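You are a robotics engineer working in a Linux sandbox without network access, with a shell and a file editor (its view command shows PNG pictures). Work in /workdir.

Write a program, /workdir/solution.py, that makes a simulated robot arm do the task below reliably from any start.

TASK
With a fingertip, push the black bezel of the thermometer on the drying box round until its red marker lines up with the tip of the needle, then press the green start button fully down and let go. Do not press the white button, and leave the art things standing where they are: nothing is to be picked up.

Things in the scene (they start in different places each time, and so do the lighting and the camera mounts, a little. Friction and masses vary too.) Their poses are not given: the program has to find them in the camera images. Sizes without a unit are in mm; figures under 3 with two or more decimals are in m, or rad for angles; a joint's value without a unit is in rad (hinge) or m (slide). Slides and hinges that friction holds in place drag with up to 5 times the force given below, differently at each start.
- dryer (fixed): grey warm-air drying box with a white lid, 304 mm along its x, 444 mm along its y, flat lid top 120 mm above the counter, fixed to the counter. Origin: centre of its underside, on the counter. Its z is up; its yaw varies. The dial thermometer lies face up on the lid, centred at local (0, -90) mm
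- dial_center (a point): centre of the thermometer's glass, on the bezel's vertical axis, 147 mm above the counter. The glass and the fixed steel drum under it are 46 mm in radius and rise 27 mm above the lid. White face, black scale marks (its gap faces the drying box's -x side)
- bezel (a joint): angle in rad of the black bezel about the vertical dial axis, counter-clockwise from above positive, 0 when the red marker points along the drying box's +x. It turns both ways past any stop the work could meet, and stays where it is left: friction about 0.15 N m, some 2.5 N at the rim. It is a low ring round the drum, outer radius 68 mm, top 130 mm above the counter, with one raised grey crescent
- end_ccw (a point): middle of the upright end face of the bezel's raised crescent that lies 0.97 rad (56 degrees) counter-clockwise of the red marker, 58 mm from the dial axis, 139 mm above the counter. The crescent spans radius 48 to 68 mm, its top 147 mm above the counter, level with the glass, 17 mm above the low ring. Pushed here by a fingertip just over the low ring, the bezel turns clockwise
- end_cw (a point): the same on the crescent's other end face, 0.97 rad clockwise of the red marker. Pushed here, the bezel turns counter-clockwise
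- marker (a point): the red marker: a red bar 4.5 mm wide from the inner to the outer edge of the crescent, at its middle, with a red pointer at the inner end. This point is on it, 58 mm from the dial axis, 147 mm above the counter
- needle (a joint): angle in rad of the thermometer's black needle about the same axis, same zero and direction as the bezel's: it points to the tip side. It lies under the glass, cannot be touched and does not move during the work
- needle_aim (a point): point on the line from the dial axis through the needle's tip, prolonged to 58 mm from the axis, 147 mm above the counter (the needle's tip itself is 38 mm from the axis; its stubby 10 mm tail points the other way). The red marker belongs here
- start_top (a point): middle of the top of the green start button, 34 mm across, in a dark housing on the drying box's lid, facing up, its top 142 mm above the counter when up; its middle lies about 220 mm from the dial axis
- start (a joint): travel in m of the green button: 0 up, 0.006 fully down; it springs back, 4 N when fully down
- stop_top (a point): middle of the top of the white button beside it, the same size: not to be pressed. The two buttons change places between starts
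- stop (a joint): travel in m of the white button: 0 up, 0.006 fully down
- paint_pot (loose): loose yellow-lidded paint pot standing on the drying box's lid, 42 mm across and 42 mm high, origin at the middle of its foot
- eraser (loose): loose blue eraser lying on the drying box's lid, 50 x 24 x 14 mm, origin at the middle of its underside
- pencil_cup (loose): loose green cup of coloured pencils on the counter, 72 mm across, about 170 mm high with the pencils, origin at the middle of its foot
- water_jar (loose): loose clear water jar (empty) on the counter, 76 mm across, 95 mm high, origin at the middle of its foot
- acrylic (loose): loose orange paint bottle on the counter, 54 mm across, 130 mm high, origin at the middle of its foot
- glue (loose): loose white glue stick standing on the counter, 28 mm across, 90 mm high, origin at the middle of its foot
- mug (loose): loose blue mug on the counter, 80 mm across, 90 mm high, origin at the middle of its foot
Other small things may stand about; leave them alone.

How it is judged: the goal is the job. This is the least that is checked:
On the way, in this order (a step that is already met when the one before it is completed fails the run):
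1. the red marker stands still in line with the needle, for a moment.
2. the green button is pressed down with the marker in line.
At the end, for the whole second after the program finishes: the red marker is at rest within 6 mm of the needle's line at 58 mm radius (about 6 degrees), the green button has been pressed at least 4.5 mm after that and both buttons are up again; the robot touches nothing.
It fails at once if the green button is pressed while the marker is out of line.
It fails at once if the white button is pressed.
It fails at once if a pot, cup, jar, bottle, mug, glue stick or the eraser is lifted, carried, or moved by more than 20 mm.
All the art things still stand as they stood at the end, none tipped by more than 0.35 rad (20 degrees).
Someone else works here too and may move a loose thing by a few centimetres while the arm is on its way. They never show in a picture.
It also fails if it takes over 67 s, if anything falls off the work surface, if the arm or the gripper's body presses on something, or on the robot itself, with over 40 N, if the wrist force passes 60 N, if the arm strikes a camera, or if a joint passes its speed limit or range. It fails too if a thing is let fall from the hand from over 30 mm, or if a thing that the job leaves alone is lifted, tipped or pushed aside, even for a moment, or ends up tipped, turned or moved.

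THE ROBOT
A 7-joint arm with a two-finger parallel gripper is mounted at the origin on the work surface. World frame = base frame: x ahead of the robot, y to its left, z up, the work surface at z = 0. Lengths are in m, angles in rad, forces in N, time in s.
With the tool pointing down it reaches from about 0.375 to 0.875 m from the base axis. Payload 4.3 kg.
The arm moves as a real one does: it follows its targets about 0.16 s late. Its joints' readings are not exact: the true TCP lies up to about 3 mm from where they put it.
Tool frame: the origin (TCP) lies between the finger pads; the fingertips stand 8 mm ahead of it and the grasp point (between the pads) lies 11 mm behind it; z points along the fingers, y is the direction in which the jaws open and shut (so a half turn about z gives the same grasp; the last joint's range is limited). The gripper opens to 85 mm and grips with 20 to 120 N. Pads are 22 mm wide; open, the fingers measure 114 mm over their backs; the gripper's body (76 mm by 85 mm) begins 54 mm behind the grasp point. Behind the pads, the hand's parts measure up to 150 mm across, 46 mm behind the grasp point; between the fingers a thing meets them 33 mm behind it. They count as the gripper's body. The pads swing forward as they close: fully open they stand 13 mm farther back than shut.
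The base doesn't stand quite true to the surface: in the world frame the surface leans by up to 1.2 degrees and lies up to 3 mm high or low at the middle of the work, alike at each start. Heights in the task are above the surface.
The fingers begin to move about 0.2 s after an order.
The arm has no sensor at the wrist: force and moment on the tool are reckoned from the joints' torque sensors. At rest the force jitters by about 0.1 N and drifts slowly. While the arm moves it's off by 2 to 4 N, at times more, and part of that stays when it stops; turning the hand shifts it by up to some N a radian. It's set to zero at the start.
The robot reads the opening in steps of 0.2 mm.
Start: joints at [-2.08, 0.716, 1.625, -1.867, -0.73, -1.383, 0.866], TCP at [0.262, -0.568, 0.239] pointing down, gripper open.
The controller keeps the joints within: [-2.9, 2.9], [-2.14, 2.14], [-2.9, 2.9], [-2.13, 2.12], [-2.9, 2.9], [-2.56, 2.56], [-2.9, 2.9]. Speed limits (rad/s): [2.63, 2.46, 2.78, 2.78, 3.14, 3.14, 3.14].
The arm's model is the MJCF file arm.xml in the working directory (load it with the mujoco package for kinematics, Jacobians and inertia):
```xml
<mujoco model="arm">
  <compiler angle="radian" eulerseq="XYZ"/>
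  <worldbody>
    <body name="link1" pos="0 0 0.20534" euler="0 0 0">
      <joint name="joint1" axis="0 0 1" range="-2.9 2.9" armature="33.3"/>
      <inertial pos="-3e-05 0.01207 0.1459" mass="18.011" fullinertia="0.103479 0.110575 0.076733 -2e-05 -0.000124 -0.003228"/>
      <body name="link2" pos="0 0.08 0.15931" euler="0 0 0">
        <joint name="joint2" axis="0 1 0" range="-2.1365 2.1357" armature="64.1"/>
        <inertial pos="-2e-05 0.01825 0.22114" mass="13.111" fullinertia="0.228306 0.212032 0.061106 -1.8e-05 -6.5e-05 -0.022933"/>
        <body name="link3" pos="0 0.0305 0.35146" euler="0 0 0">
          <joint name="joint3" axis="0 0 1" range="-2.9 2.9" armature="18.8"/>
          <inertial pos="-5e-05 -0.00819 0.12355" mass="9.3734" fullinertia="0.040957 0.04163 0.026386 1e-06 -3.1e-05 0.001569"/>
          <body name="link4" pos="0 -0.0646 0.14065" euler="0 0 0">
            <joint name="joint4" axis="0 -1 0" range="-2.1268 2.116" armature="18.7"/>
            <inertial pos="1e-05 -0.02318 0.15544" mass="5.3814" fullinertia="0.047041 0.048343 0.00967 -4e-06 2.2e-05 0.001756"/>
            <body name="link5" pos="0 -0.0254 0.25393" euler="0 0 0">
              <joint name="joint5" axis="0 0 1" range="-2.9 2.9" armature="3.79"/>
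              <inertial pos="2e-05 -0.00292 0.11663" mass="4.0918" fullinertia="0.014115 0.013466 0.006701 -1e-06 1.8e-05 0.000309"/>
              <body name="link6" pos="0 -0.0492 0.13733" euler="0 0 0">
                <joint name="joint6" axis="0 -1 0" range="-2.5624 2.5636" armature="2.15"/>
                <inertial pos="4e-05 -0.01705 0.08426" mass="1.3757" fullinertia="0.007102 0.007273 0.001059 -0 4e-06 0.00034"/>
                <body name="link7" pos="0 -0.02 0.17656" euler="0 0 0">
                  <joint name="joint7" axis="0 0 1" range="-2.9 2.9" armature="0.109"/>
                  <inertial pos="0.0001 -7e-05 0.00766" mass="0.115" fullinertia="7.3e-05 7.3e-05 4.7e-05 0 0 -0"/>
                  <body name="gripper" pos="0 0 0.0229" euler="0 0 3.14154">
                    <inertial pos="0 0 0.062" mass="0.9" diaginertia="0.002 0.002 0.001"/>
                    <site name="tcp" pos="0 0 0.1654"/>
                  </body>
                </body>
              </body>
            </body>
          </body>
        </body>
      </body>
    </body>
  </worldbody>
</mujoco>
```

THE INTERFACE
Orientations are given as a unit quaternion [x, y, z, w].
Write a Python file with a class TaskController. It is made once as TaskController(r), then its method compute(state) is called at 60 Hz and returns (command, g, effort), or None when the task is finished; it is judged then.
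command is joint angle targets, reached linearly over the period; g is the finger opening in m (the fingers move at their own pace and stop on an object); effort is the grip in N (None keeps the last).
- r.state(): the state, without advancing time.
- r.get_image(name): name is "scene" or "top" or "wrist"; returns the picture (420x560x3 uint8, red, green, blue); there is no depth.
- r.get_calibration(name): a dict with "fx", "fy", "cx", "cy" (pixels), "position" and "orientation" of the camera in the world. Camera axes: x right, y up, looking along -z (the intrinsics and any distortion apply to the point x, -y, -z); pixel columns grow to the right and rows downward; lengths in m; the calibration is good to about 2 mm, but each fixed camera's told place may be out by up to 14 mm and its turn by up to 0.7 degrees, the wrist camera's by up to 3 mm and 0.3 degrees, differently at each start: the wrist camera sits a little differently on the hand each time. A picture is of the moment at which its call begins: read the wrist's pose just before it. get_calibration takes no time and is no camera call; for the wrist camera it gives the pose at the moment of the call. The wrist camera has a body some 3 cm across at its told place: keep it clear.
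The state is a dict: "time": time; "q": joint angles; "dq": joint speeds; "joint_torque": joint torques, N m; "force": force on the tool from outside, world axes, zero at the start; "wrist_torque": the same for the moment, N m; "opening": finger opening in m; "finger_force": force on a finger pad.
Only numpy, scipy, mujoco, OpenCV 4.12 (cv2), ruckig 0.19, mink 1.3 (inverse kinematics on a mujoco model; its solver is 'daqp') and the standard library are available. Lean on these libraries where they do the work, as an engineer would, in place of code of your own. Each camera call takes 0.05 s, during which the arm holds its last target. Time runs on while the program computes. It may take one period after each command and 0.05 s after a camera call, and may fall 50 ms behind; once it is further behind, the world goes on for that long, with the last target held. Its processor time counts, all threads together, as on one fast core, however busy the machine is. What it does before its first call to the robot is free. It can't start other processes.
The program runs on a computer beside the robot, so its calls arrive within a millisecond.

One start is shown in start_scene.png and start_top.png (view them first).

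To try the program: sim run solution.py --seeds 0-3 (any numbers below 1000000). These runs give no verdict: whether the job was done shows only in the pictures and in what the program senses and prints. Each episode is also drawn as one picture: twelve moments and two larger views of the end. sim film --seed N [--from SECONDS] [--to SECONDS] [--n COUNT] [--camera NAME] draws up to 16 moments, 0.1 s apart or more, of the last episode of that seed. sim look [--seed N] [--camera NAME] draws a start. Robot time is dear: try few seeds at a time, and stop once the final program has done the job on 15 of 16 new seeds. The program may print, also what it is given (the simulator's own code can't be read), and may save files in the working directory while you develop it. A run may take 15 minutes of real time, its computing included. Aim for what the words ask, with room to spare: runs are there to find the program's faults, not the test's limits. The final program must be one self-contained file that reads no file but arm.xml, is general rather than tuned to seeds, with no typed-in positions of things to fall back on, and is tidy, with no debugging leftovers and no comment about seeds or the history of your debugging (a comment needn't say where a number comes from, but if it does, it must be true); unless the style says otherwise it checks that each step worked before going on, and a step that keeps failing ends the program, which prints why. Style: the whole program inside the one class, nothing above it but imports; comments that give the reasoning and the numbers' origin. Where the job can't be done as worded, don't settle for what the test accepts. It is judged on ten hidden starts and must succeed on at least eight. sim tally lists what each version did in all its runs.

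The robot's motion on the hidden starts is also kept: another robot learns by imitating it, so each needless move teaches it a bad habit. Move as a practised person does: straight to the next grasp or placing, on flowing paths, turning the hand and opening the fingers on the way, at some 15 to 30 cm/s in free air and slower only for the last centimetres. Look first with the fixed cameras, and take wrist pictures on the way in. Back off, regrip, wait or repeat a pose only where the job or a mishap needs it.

```bash
cd /workdir; ls -la; sim --help; nproc; python -V
```

View /workdir/start_scene.png

View /workdir/start_top.png

```text
total 624
drwxr-xr-x  3 agent agent   4096 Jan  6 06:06 .
drwxr-xr-x 23 root  root    4096 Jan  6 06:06 ..
-rw-r--r--  1 agent agent   2430 Jan  1  1970 arm.xml
drwxr-xr-x  2 agent agent   4096 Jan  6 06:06 pics
-rw-r--r--  1 agent agent 320241 Jan  1  1970 start_scene.png
-rw-r--r--  1 agent agent 297503 Jan  1  1970 start_top.png
usage: sim [-h] {run,look,film,tally} ...

positional arguments:
  {run,look,film,tally}

options:
  -h, --help            show this help message and exit
4
Python 3.13.15
```

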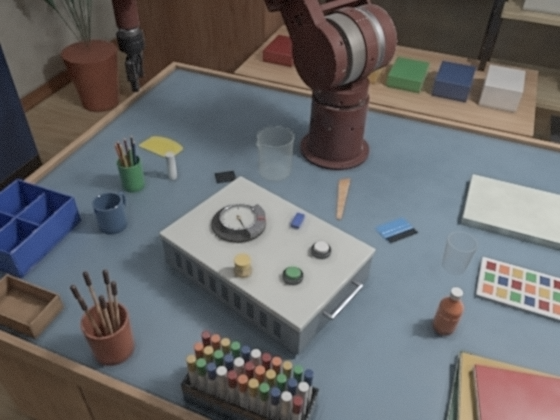

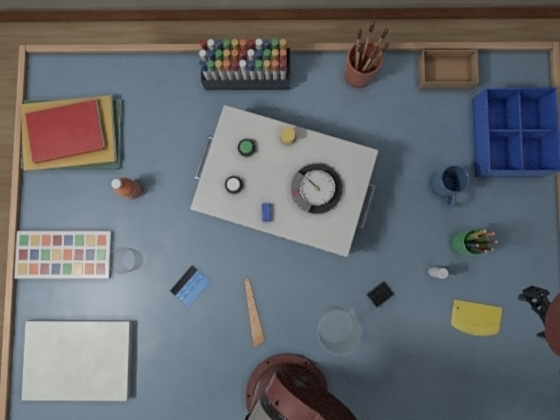

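```bash
cd /workdir; for c in run look film tally; do sim $c --help; done; ls pics; python -c "
import cv2
for n in ['top','scene']:
    im=cv2.imread(f'start_{n}.png'); print(im.shape)
im=cv2.imread('start_top.png'); cv2.imwrite('/tmp/a.png',cv2.resize(im[95:265,180:390],None,fx=5,fy=5,interpolation=cv2.INTER_CUBIC))
"; pip list 2>/dev/null
```

View /tmp/a.png

```text
usage: sim run [-h] [--seeds SEEDS] [--film] program

positional arguments:
  program

options:
  -h, --help     show this help message and exit
  --seeds SEEDS
  --film
usage: sim look [-h] [--seed SEED] [--camera CAMERA]

options:
  -h, --help       show this help message and exit
  --seed SEED
  --camera CAMERA
usage: sim film [-h] [--seed SEED] [--from START] [--to STOP] [--n N]
                [--camera CAMERA]

options:
  -h, --help       show this help message and exit
  --seed SEED
  --from START
  --to STOP
  --n N
  --camera CAMERA
usage: sim tally [-h] [program]

positional arguments:
  program

options:
  -h, --help  show this help message and exit
(420, 560, 3)
(420, 560, 3)
```

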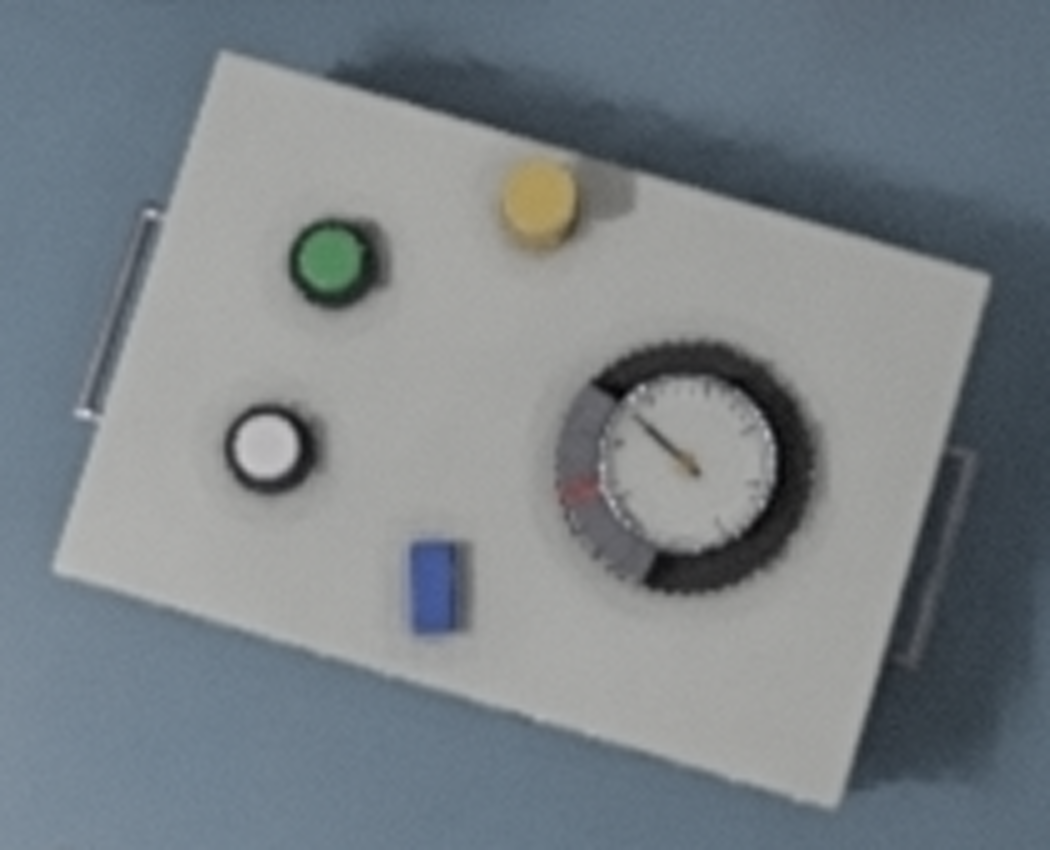

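```bash
cd /workdir; for s in 1 2 3 4 5 6 7 8; do sim look --seed $s --camera top; done; sim look --seed 1 --camera wrist;  ls pics
```

```text
picture: /workdir/pics/look_1.png
picture: /workdir/pics/look_2.png
picture: /workdir/pics/look_3.png
picture: /workdir/pics/look_4.png
picture: /workdir/pics/look_5.png
picture: /workdir/pics/look_6.png
picture: /workdir/pics/look_7.png
picture: /workdir/pics/look_8.png
picture: /workdir/pics/look_9.png
look_1.png
look_2.png
look_3.png
look_4.png
look_5.png
look_6.png
look_7.png
look_8.png
look_9.png
```

```bash
cd /workdir; python -c "
import cv2,numpy as np
ims=[cv2.imread(f'pics/look_{i}.png') for i in range(1,10)]
print([i.shape for i in ims])
cv2.imwrite('/tmp/a.png',np.vstack([np.hstack(ims[i*3:i*3+3]) for i in range(3)]))
"
```

View /tmp/a.png

```text
[(420, 560, 3), (420, 560, 3), (420, 560, 3), (420, 560, 3), (420, 560, 3), (420, 560, 3), (420, 560, 3), (420, 560, 3), (420, 560, 3)]
```

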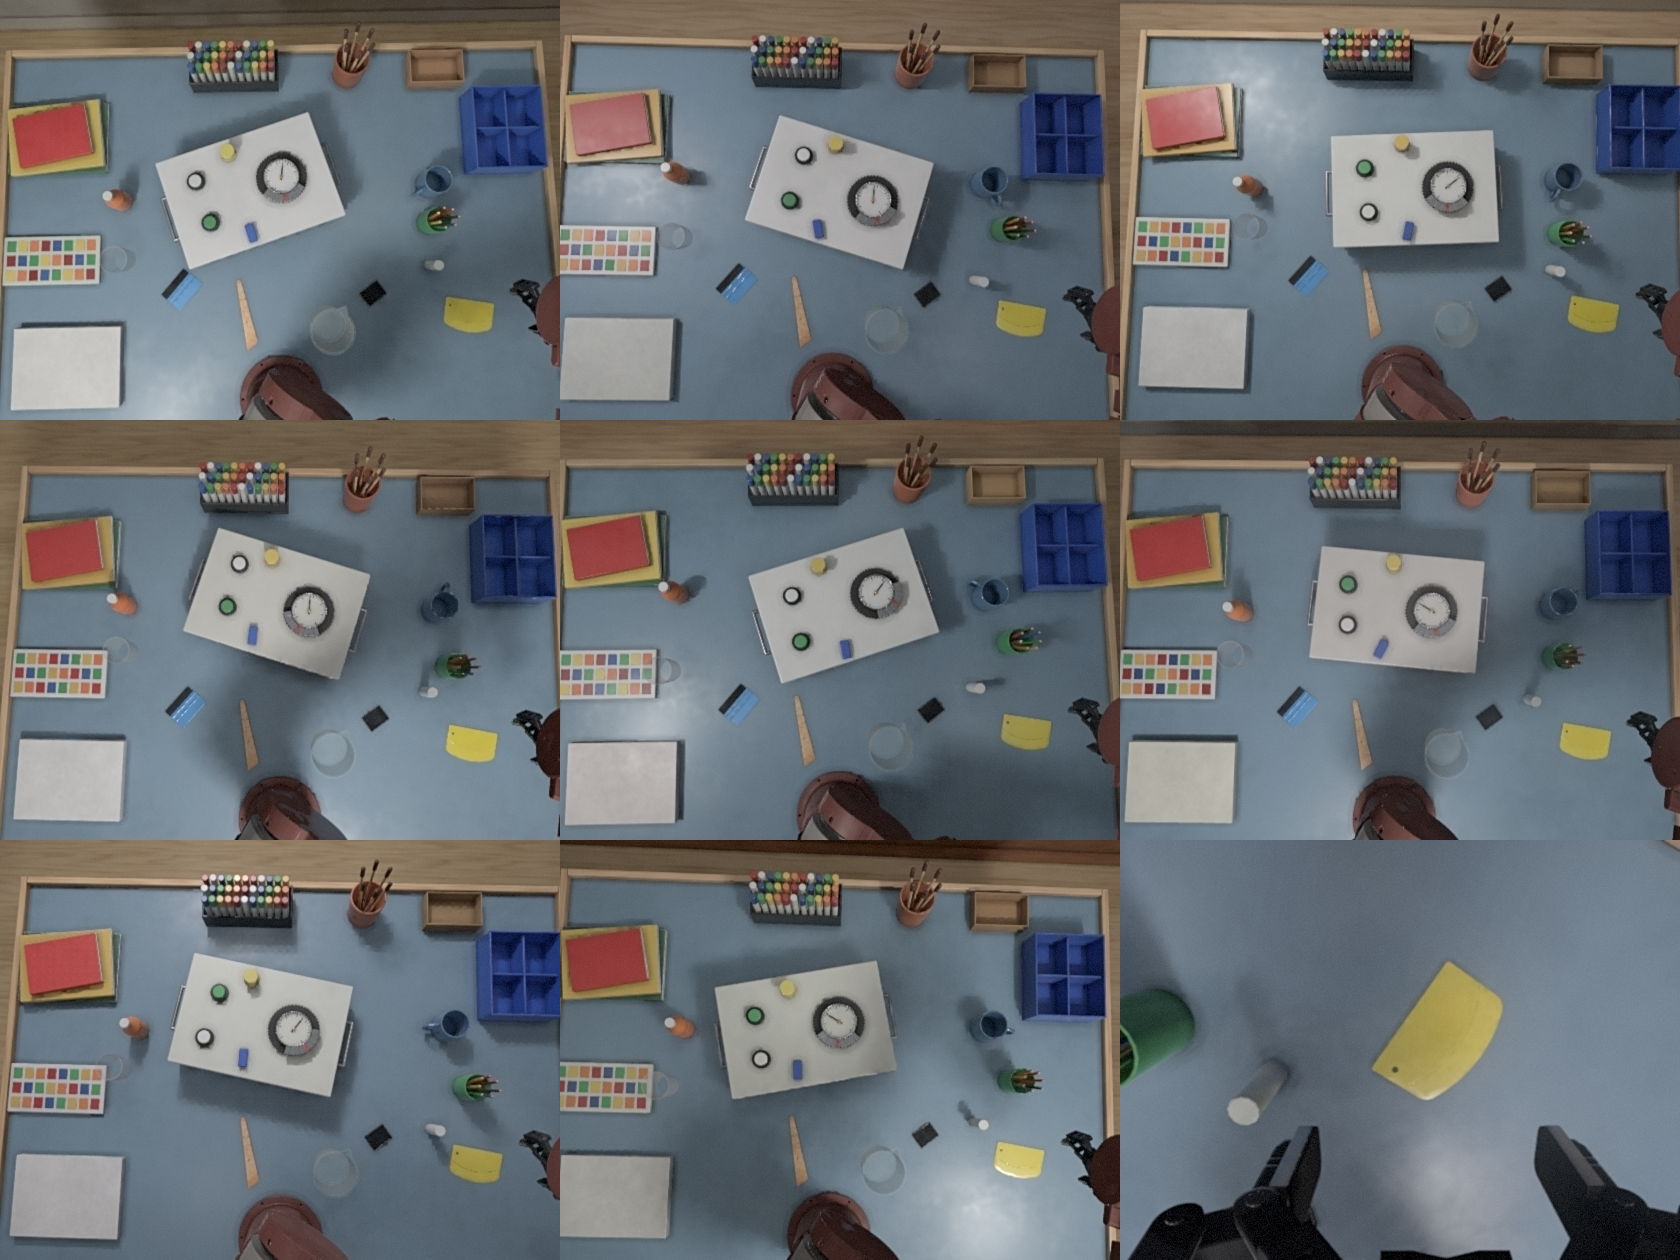

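```bash
cd /workdir; mkdir -p dev data; cat > dev/probe0.py <<'E'
import numpy as np, pickle, time, os
class TaskController:
    def __init__(s,r):
        d={'state':r.state()}
        for n in ['top','scene','wrist']:
            d[n]=(r.get_calibration(n),r.get_image(n))
            print(n,d[n][0])
        print(d['state'])
        pickle.dump(d,open(f'/workdir/data/start_{time.time_ns()}.pkl','wb'))
    def compute(s,st): return None
E
sim run dev/probe0.py --seeds 0-1; ls data pics
```

```text
seed 0: ran (1.45 s)
  peaks (forces smoothed over 0.04 s; joint_speed as a share of its limit): {'wrist_N': 0.02, 'joint_speed': 0.0}
  printed:
    top {'fx': 429.3773444481523, 'fy': 429.3773444481523, 'cx': 282.3713074179721, 'cy': 213.79978737355938, 'position': array([ 0.40223325, -0.02513842,  1.24469345]), 'orientation': array([-0.03640566,  0.03281967,  0.71093763, -0.70154485])}
    scene {'fx': 520.7029964130996, 'fy': 520.7029964130996, 'cx': 273.1114888103984, 'cy': 212.12512774635033, 'position': array([1.40600068, 0.36451957, 1.07169607]), 'orientation': array([0.22140673, 0.31809153, 0.76923487, 0.50801038])}
    wrist {'fx': 376.75064531669653, 'fy': 376.75064531669653, 'cx': 281.8634896762121, 'cy': 207.24259401637883, 'position': array([ 0.30816112, -0.63971592,  0.37180871]), 'orientation': array([ 0.03524744, -0.16136542,  0.96342301, -0.21103298])}
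    {'time': 0.0, 'q': array([-2.08039485,  0.71621017,  1.62432166, -1.86708287, -0.72986073,
           -1.38330597,  0.86590518]), 'dq': array([-0.00059614, -0.00043055, -0.00083687, -0.00060198,  0.00044537,
            0.00202273,  0.00016211]), 'joint_torque': array([-8.85611406e-01, -8.67793971e+01,  2.61849360e+01,  2.39437690e+01,
           -1.69623271e+00, -2.64245364e-02,  1.91181596e-02]), 'force': array([0., 0., 0.]), 'wrist_torque': array([-0.00160423, -0.00103768, -0.00241302]), 'finger_force': 0.0, 'opening': 0.085383}
seed 1: ran (1.45 s)
  peaks (forces smoothed over 0.04 s; joint_speed as a share of its limit): {'wrist_N': 0.02, 'joint_speed': 0.0}
  printed:
    top {'fx': 429.3773444481523, 'fy': 429.3773444481523, 'cx': 282.3713074179721, 'cy': 213.79978737355938, 'position': array([ 0.37474117, -0.01164934,  1.25932444]), 'orientation': array([-0.04321396,  0.03321774,  0.71328174, -0.69875482])}
    scene {'fx': 520.7029964130996, 'fy': 520.7029964130996, 'cx': 273.1114888103984, 'cy': 212.12512774635033, 'position': array([1.41254355, 0.34576723, 1.02556663]), 'orientation': array([0.22558865, 0.31889955, 0.76170955, 0.51692495])}
    wrist {'fx': 376.75064531669653, 'fy': 376.75064531669653, 'cx': 281.8634896762121, 'cy': 207.24259401637883, 'position': array([ 0.30816565, -0.63971441,  0.37180924]), 'orientation': array([ 0.03524744, -0.16136542,  0.96342301, -0.21103298])}
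    {'time': 0.0, 'q': array([-2.08039143,  0.7162133 ,  1.62431689, -1.86708627, -0.72985977,
           -1.38329694,  0.86589843]), 'dq': array([-5.00205111e-04, -1.86905505e-04,  4.14830115e-04, -3.44189189e-05,
            5.27720931e-04,  1.52473349e-03,  3.50067469e-04]), 'joint_torque': array([-8.82833834e-01, -8.67587293e+01,  2.61948717e+01,  2.39683717e+01,
           -1.67782212e+00, -1.84866645e-02,  1.87945579e-02]), 'force': array([0., 0., 0.]), 'wrist_torque': array([ 0.00238119, -0.00544806,  0.00161186]), 'finger_force': 0.0, 'opening': 0.085383}
2 run
data:
start_1799215685760649186.pkl
start_1799215687811063383.pkl

pics:
look_1.png
look_2.png
look_3.png
look_4.png
look_5.png
look_6.png
look_7.png
look_8.png
look_9.png
```

```bash
cd /workdir; cat > dev/k.py <<'E'
import mujoco,numpy as np,pickle,glob
from scipy.spatial.transform import Rotation as R
np.set_printoptions(precision=4,suppress=True)
m=mujoco.MjModel.from_xml_path('arm.xml');d=mujoco.MjData(m)
D=pickle.load(open(sorted(glob.glob('data/start*'))[0],'rb'))
d.qpos[:]=D['state']['q'];mujoco.mj_forward(m,d)
p=d.site_xpos[0];Rt=d.site_xmat[0].reshape(3,3);print(p,Rt,d.xpos)
c=D['wrist'][0];print(Rt.T@(c['position']-p),Rt.T@R.from_quat(c['orientation']).as_matrix())
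E
python dev/k.py
```

```text
[ 0.2615 -0.5675  0.2389] [[ 0.4185 -0.9082 -0.    ]
 [-0.9082 -0.4185  0.0008]
 [-0.0007 -0.0003 -1.    ]] [[ 0.      0.      0.    ]
 [ 0.      0.      0.2053]
 [ 0.0698 -0.039   0.3647]
 [-0.0161 -0.2553  0.6298]
 [-0.0819 -0.3801  0.6935]
 [ 0.1502 -0.4647  0.6294]
 [ 0.2669 -0.5485  0.6038]
 [ 0.2615 -0.5676  0.4272]
 [ 0.2615 -0.5676  0.4043]]
[ 0.0851 -0.0122 -0.133 ] [[-0.0006  0.9457  0.3251]
 [ 1.      0.0006  0.0001]
 [-0.0001  0.3251 -0.9457]]
```

```bash
cd /workdir; sed -i '/print/d' dev/probe0.py; rm data/start*; sim run dev/probe0.py --seeds 0-11 | grep -v peaks | tr '\n' ' '; cat > dev/top.py <<'E'
import numpy as np,pickle,glob,cv2
from scipy.spatial.transform import Rotation as R
def proj(c,P):
    v=(P-c['position'])@R.from_quat(c['orientation']).as_matrix()
    return np.stack([c['cx']+c['fx']*v[...,0]/-v[...,2],c['cy']+c['fy']*v[...,1]/v[...,2]],-1).astype(np.float32)
outs=[]
for f in sorted(glob.glob('data/start*')):
    D=pickle.load(open(f,'rb'));c,im=D['top']
    X,Y=np.meshgrid(np.arange(.3,.78,.0012),np.arange(.3,-.3,-.0012))
    uv=proj(c,np.stack([X,Y,0*X+.142],-1))
    outs.append(cv2.remap(im,uv,None,cv2.INTER_CUBIC)[...,::-1])
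cv2.imwrite('/tmp/a.png',np.vstack([np.hstack(outs[i*4:i*4+4]) for i in range(3)]))
E
python dev/top.py
```

View /tmp/a.png

```text
seed 0: ran (1.45 s) seed 1: ran (1.45 s) seed 2: ran (1.45 s) seed 3: ran (1.45 s) seed 4: ran (1.45 s) seed 5: ran (1.45 s) seed 6: ran (1.45 s) seed 7: ran (1.45 s) seed 8: ran (1.45 s) seed 9: ran (1.45 s) seed 10: ran (1.45 s) seed 11: ran (1.45 s) 12 run
```

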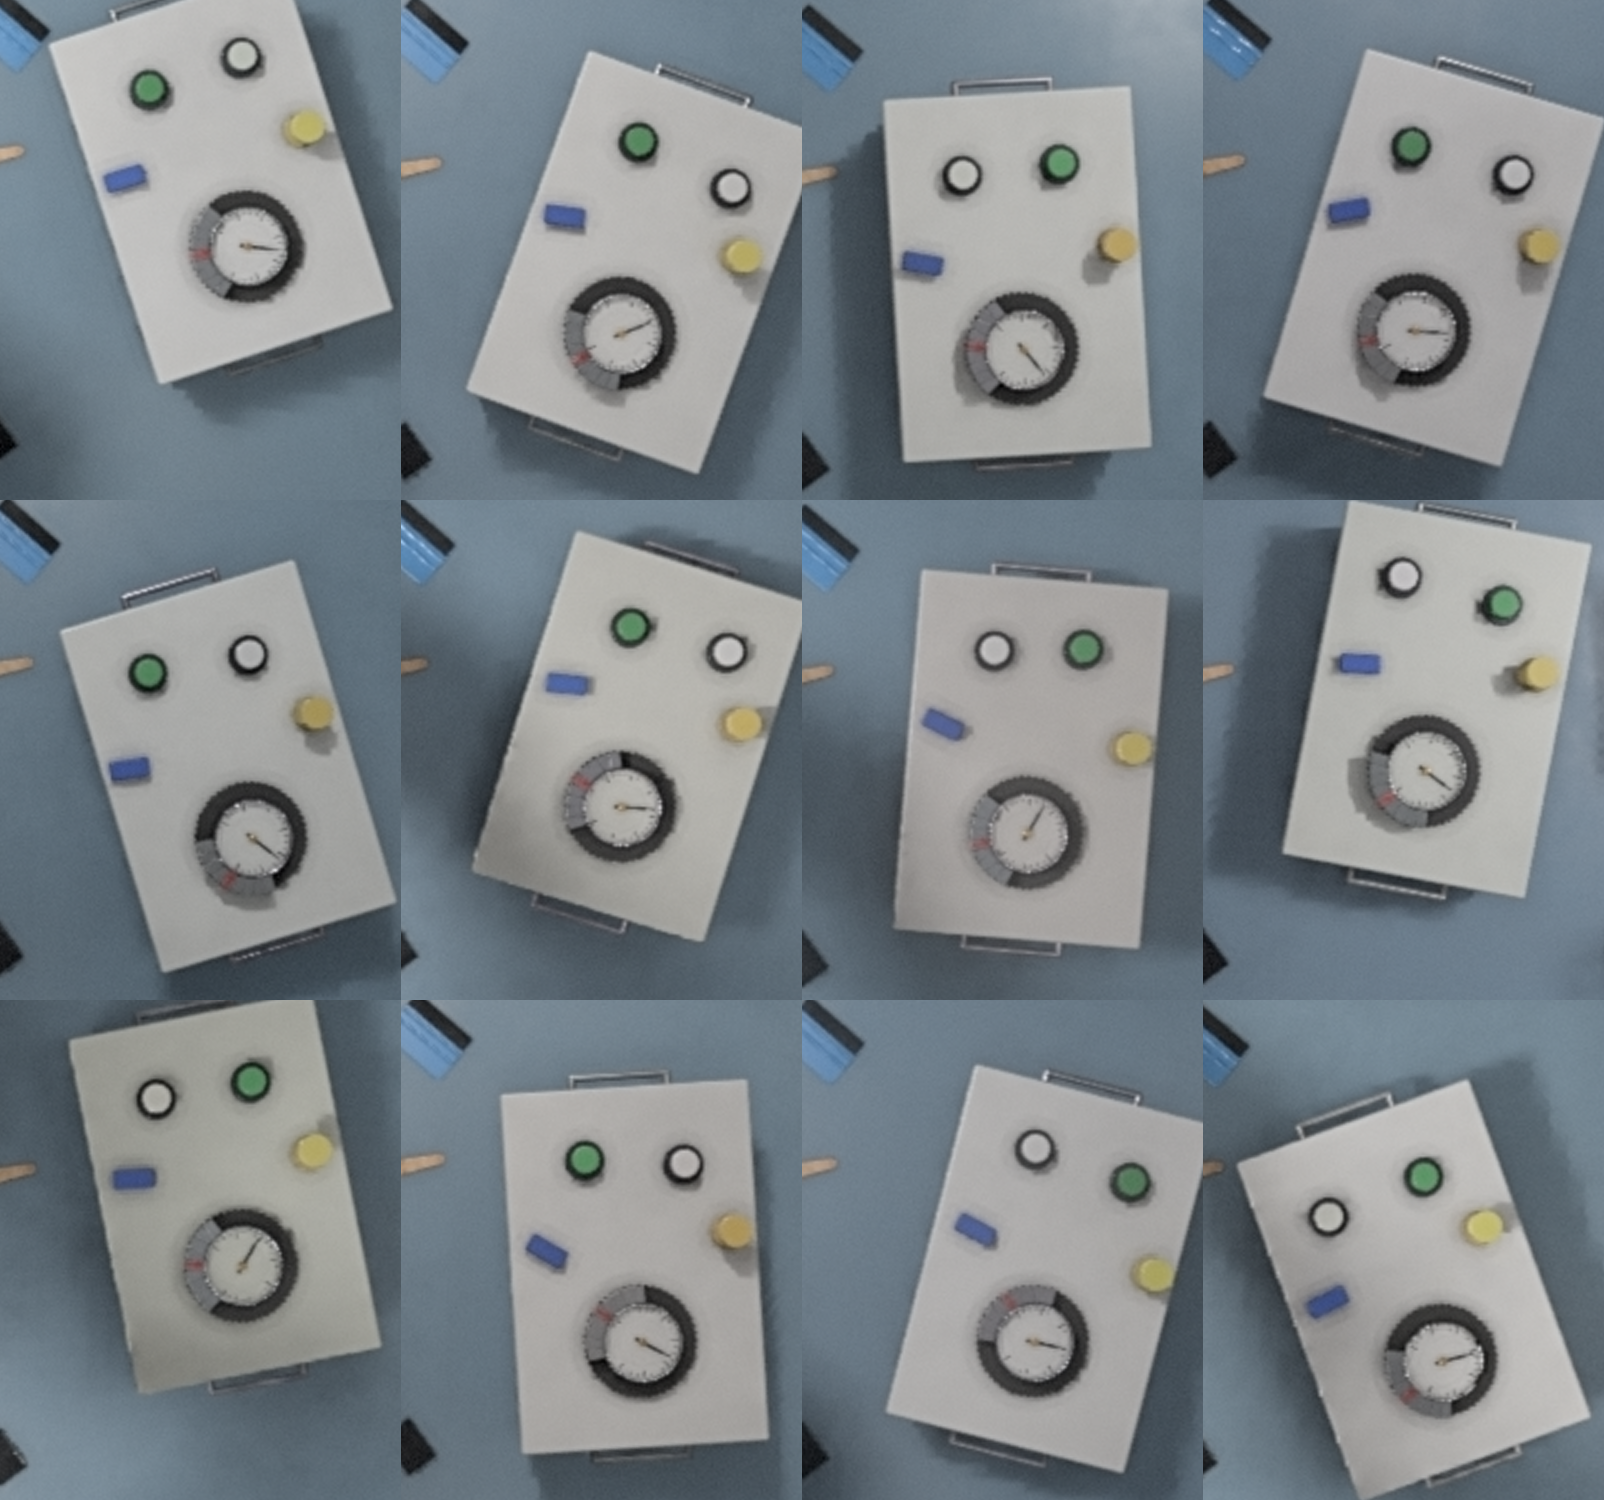

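```bash
cd /workdir; cat > dev/probe1.py <<'E'
import numpy as np, pickle, time, cv2, mujoco, mink
from scipy.spatial.transform import Rotation as R
def proj(c,P):
    v=(P-c['position'])@R.from_quat(c['orientation']).as_matrix()
    return np.stack([c['cx']+c['fx']*v[...,0]/-v[...,2],c['cy']+c['fy']*v[...,1]/v[...,2]],-1).astype(np.float32)
class TaskController:
    def __init__(s,r):
        s.r=r
        s.m=mujoco.MjModel.from_xml_path('arm.xml'); s.cfg=mink.Configuration(s.m)
        s.task=mink.FrameTask('tcp','site',1.0,0.5); s.lim=[mink.ConfigurationLimit(s.m)]
        s.g=s.run(); s.log=[]; s.pics=[]
    def compute(s,st):
        s.st=st
        o=next(s.g,None)
        if o is not None: s.log.append((st,o[0].copy()))
        else: pickle.dump((s.log,s.pics),open(f'/workdir/data/p1_{time.time_ns()}.pkl','wb'))
        return o
    def ik(s,p,h):
        Rm=R.from_euler('z',h).as_matrix()@np.diag([1,-1,-1])
        s.task.set_target(mink.SE3.from_rotation_and_translation(mink.SO3.from_matrix(Rm),p))
        for _ in range(2):
            v=mink.solve_ik(s.cfg,[s.task],1/60,'daqp',1e-6,limits=s.lim); s.cfg.integrate_inplace(v,1/60)
        return s.cfg.q.copy(),0.0,40.
    def pic(s):
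        st=s.r.state();c=s.r.get_calibration('wrist');s.pics.append((st,c,s.r.get_image('wrist')))
    def move(s,p,h,T,pics=()):
        p0,h0=s.p,s.h;n=int(T*60)
        for i in range(1,n+1):
            u=i/n;u=u**3*(10-15*u+6*u*u)
            yield s.ik(p0+(p-p0)*u,h0+(h-h0)*u)
            if i in [int(a*n) for a in pics]: s.pic()
        s.p,s.h=p,h
    def run(s):
        s.cfg.update(s.st['q']);T=s.cfg.get_transform_frame_to_world('tcp','site');s.p=T.translation().copy();Rm=T.rotation().as_matrix();s.h=np.arctan2(Rm[1,0],Rm[0,0])
        c=s.r.get_calibration('top');im=s.r.get_image('top')
        k=.0025;xs=np.arange(.2,.95,k);ys=np.arange(-.5,.5,k);X,Y=np.meshgrid(xs,ys)
        g=cv2.remap(im,proj(c,np.stack([X,Y,0*X+.14],-1)),None,cv2.INTER_LINEAR).astype(np.float32).mean(2)
        a=np.arange(-34,35)*k;rr=np.hypot(*np.meshgrid(a,a));t=1-((rr>.046)&(rr<.068)).astype(np.float32)
        m=cv2.matchTemplate(g,t,cv2.TM_CCOEFF_NORMED);_,sc,_,(i,j)=cv2.minMaxLoc(m);C=np.array([xs[i+34],ys[j+34],0]);print(sc,C)
        def at(h,z): return C+[-.063*np.cos(h),-.063*np.sin(h),z]
        yield from s.move(at(-.6,.27),-.6,2.4,(.5,.6,.7,.8,.9))
        for z,h in [(.27,-.6),(.22,-.6),(.18,-.6),(.175,.5),(.175,1.6),(.175,0),(.175,-1.5)]:
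            yield from s.move(at(h,z),h,1.0,(.5,))
            yield from s.move(s.p,s.h,.4);s.pic();print(s.cfg.q.round(2))
E
sim run dev/probe1.py --seeds 2
```

```text
seed 2: ran (14.5 s)
  peaks (forces smoothed over 0.04 s; joint_speed as a share of its limit): {'wrist_N': 2.9, 'joint_speed': 0.77}
  printed:
    0.8509616851806641 [ 0.5525 -0.0975  0.    ]
    [-1.13  0.18  1.39 -2.08 -0.21 -1.04  0.97]
    [-0.94  0.26  1.17 -2.13 -0.3  -0.93  1.01]
    [-0.72  0.33  0.9  -2.13 -0.35 -0.84  0.99]
    [-0.89  0.36  0.96 -2.13 -0.39 -0.84 -0.19]
    [-1.07  0.53  1.23 -2.02 -0.6  -1.02 -1.15]
    [-0.73  0.33  0.82 -2.13 -0.33 -0.81  0.29]
    [-0.35  0.43  0.5  -1.91 -0.27 -0.87  1.79]
seed 2 drawn, picture: /workdir/pics/film_15_2.png
1 run
```

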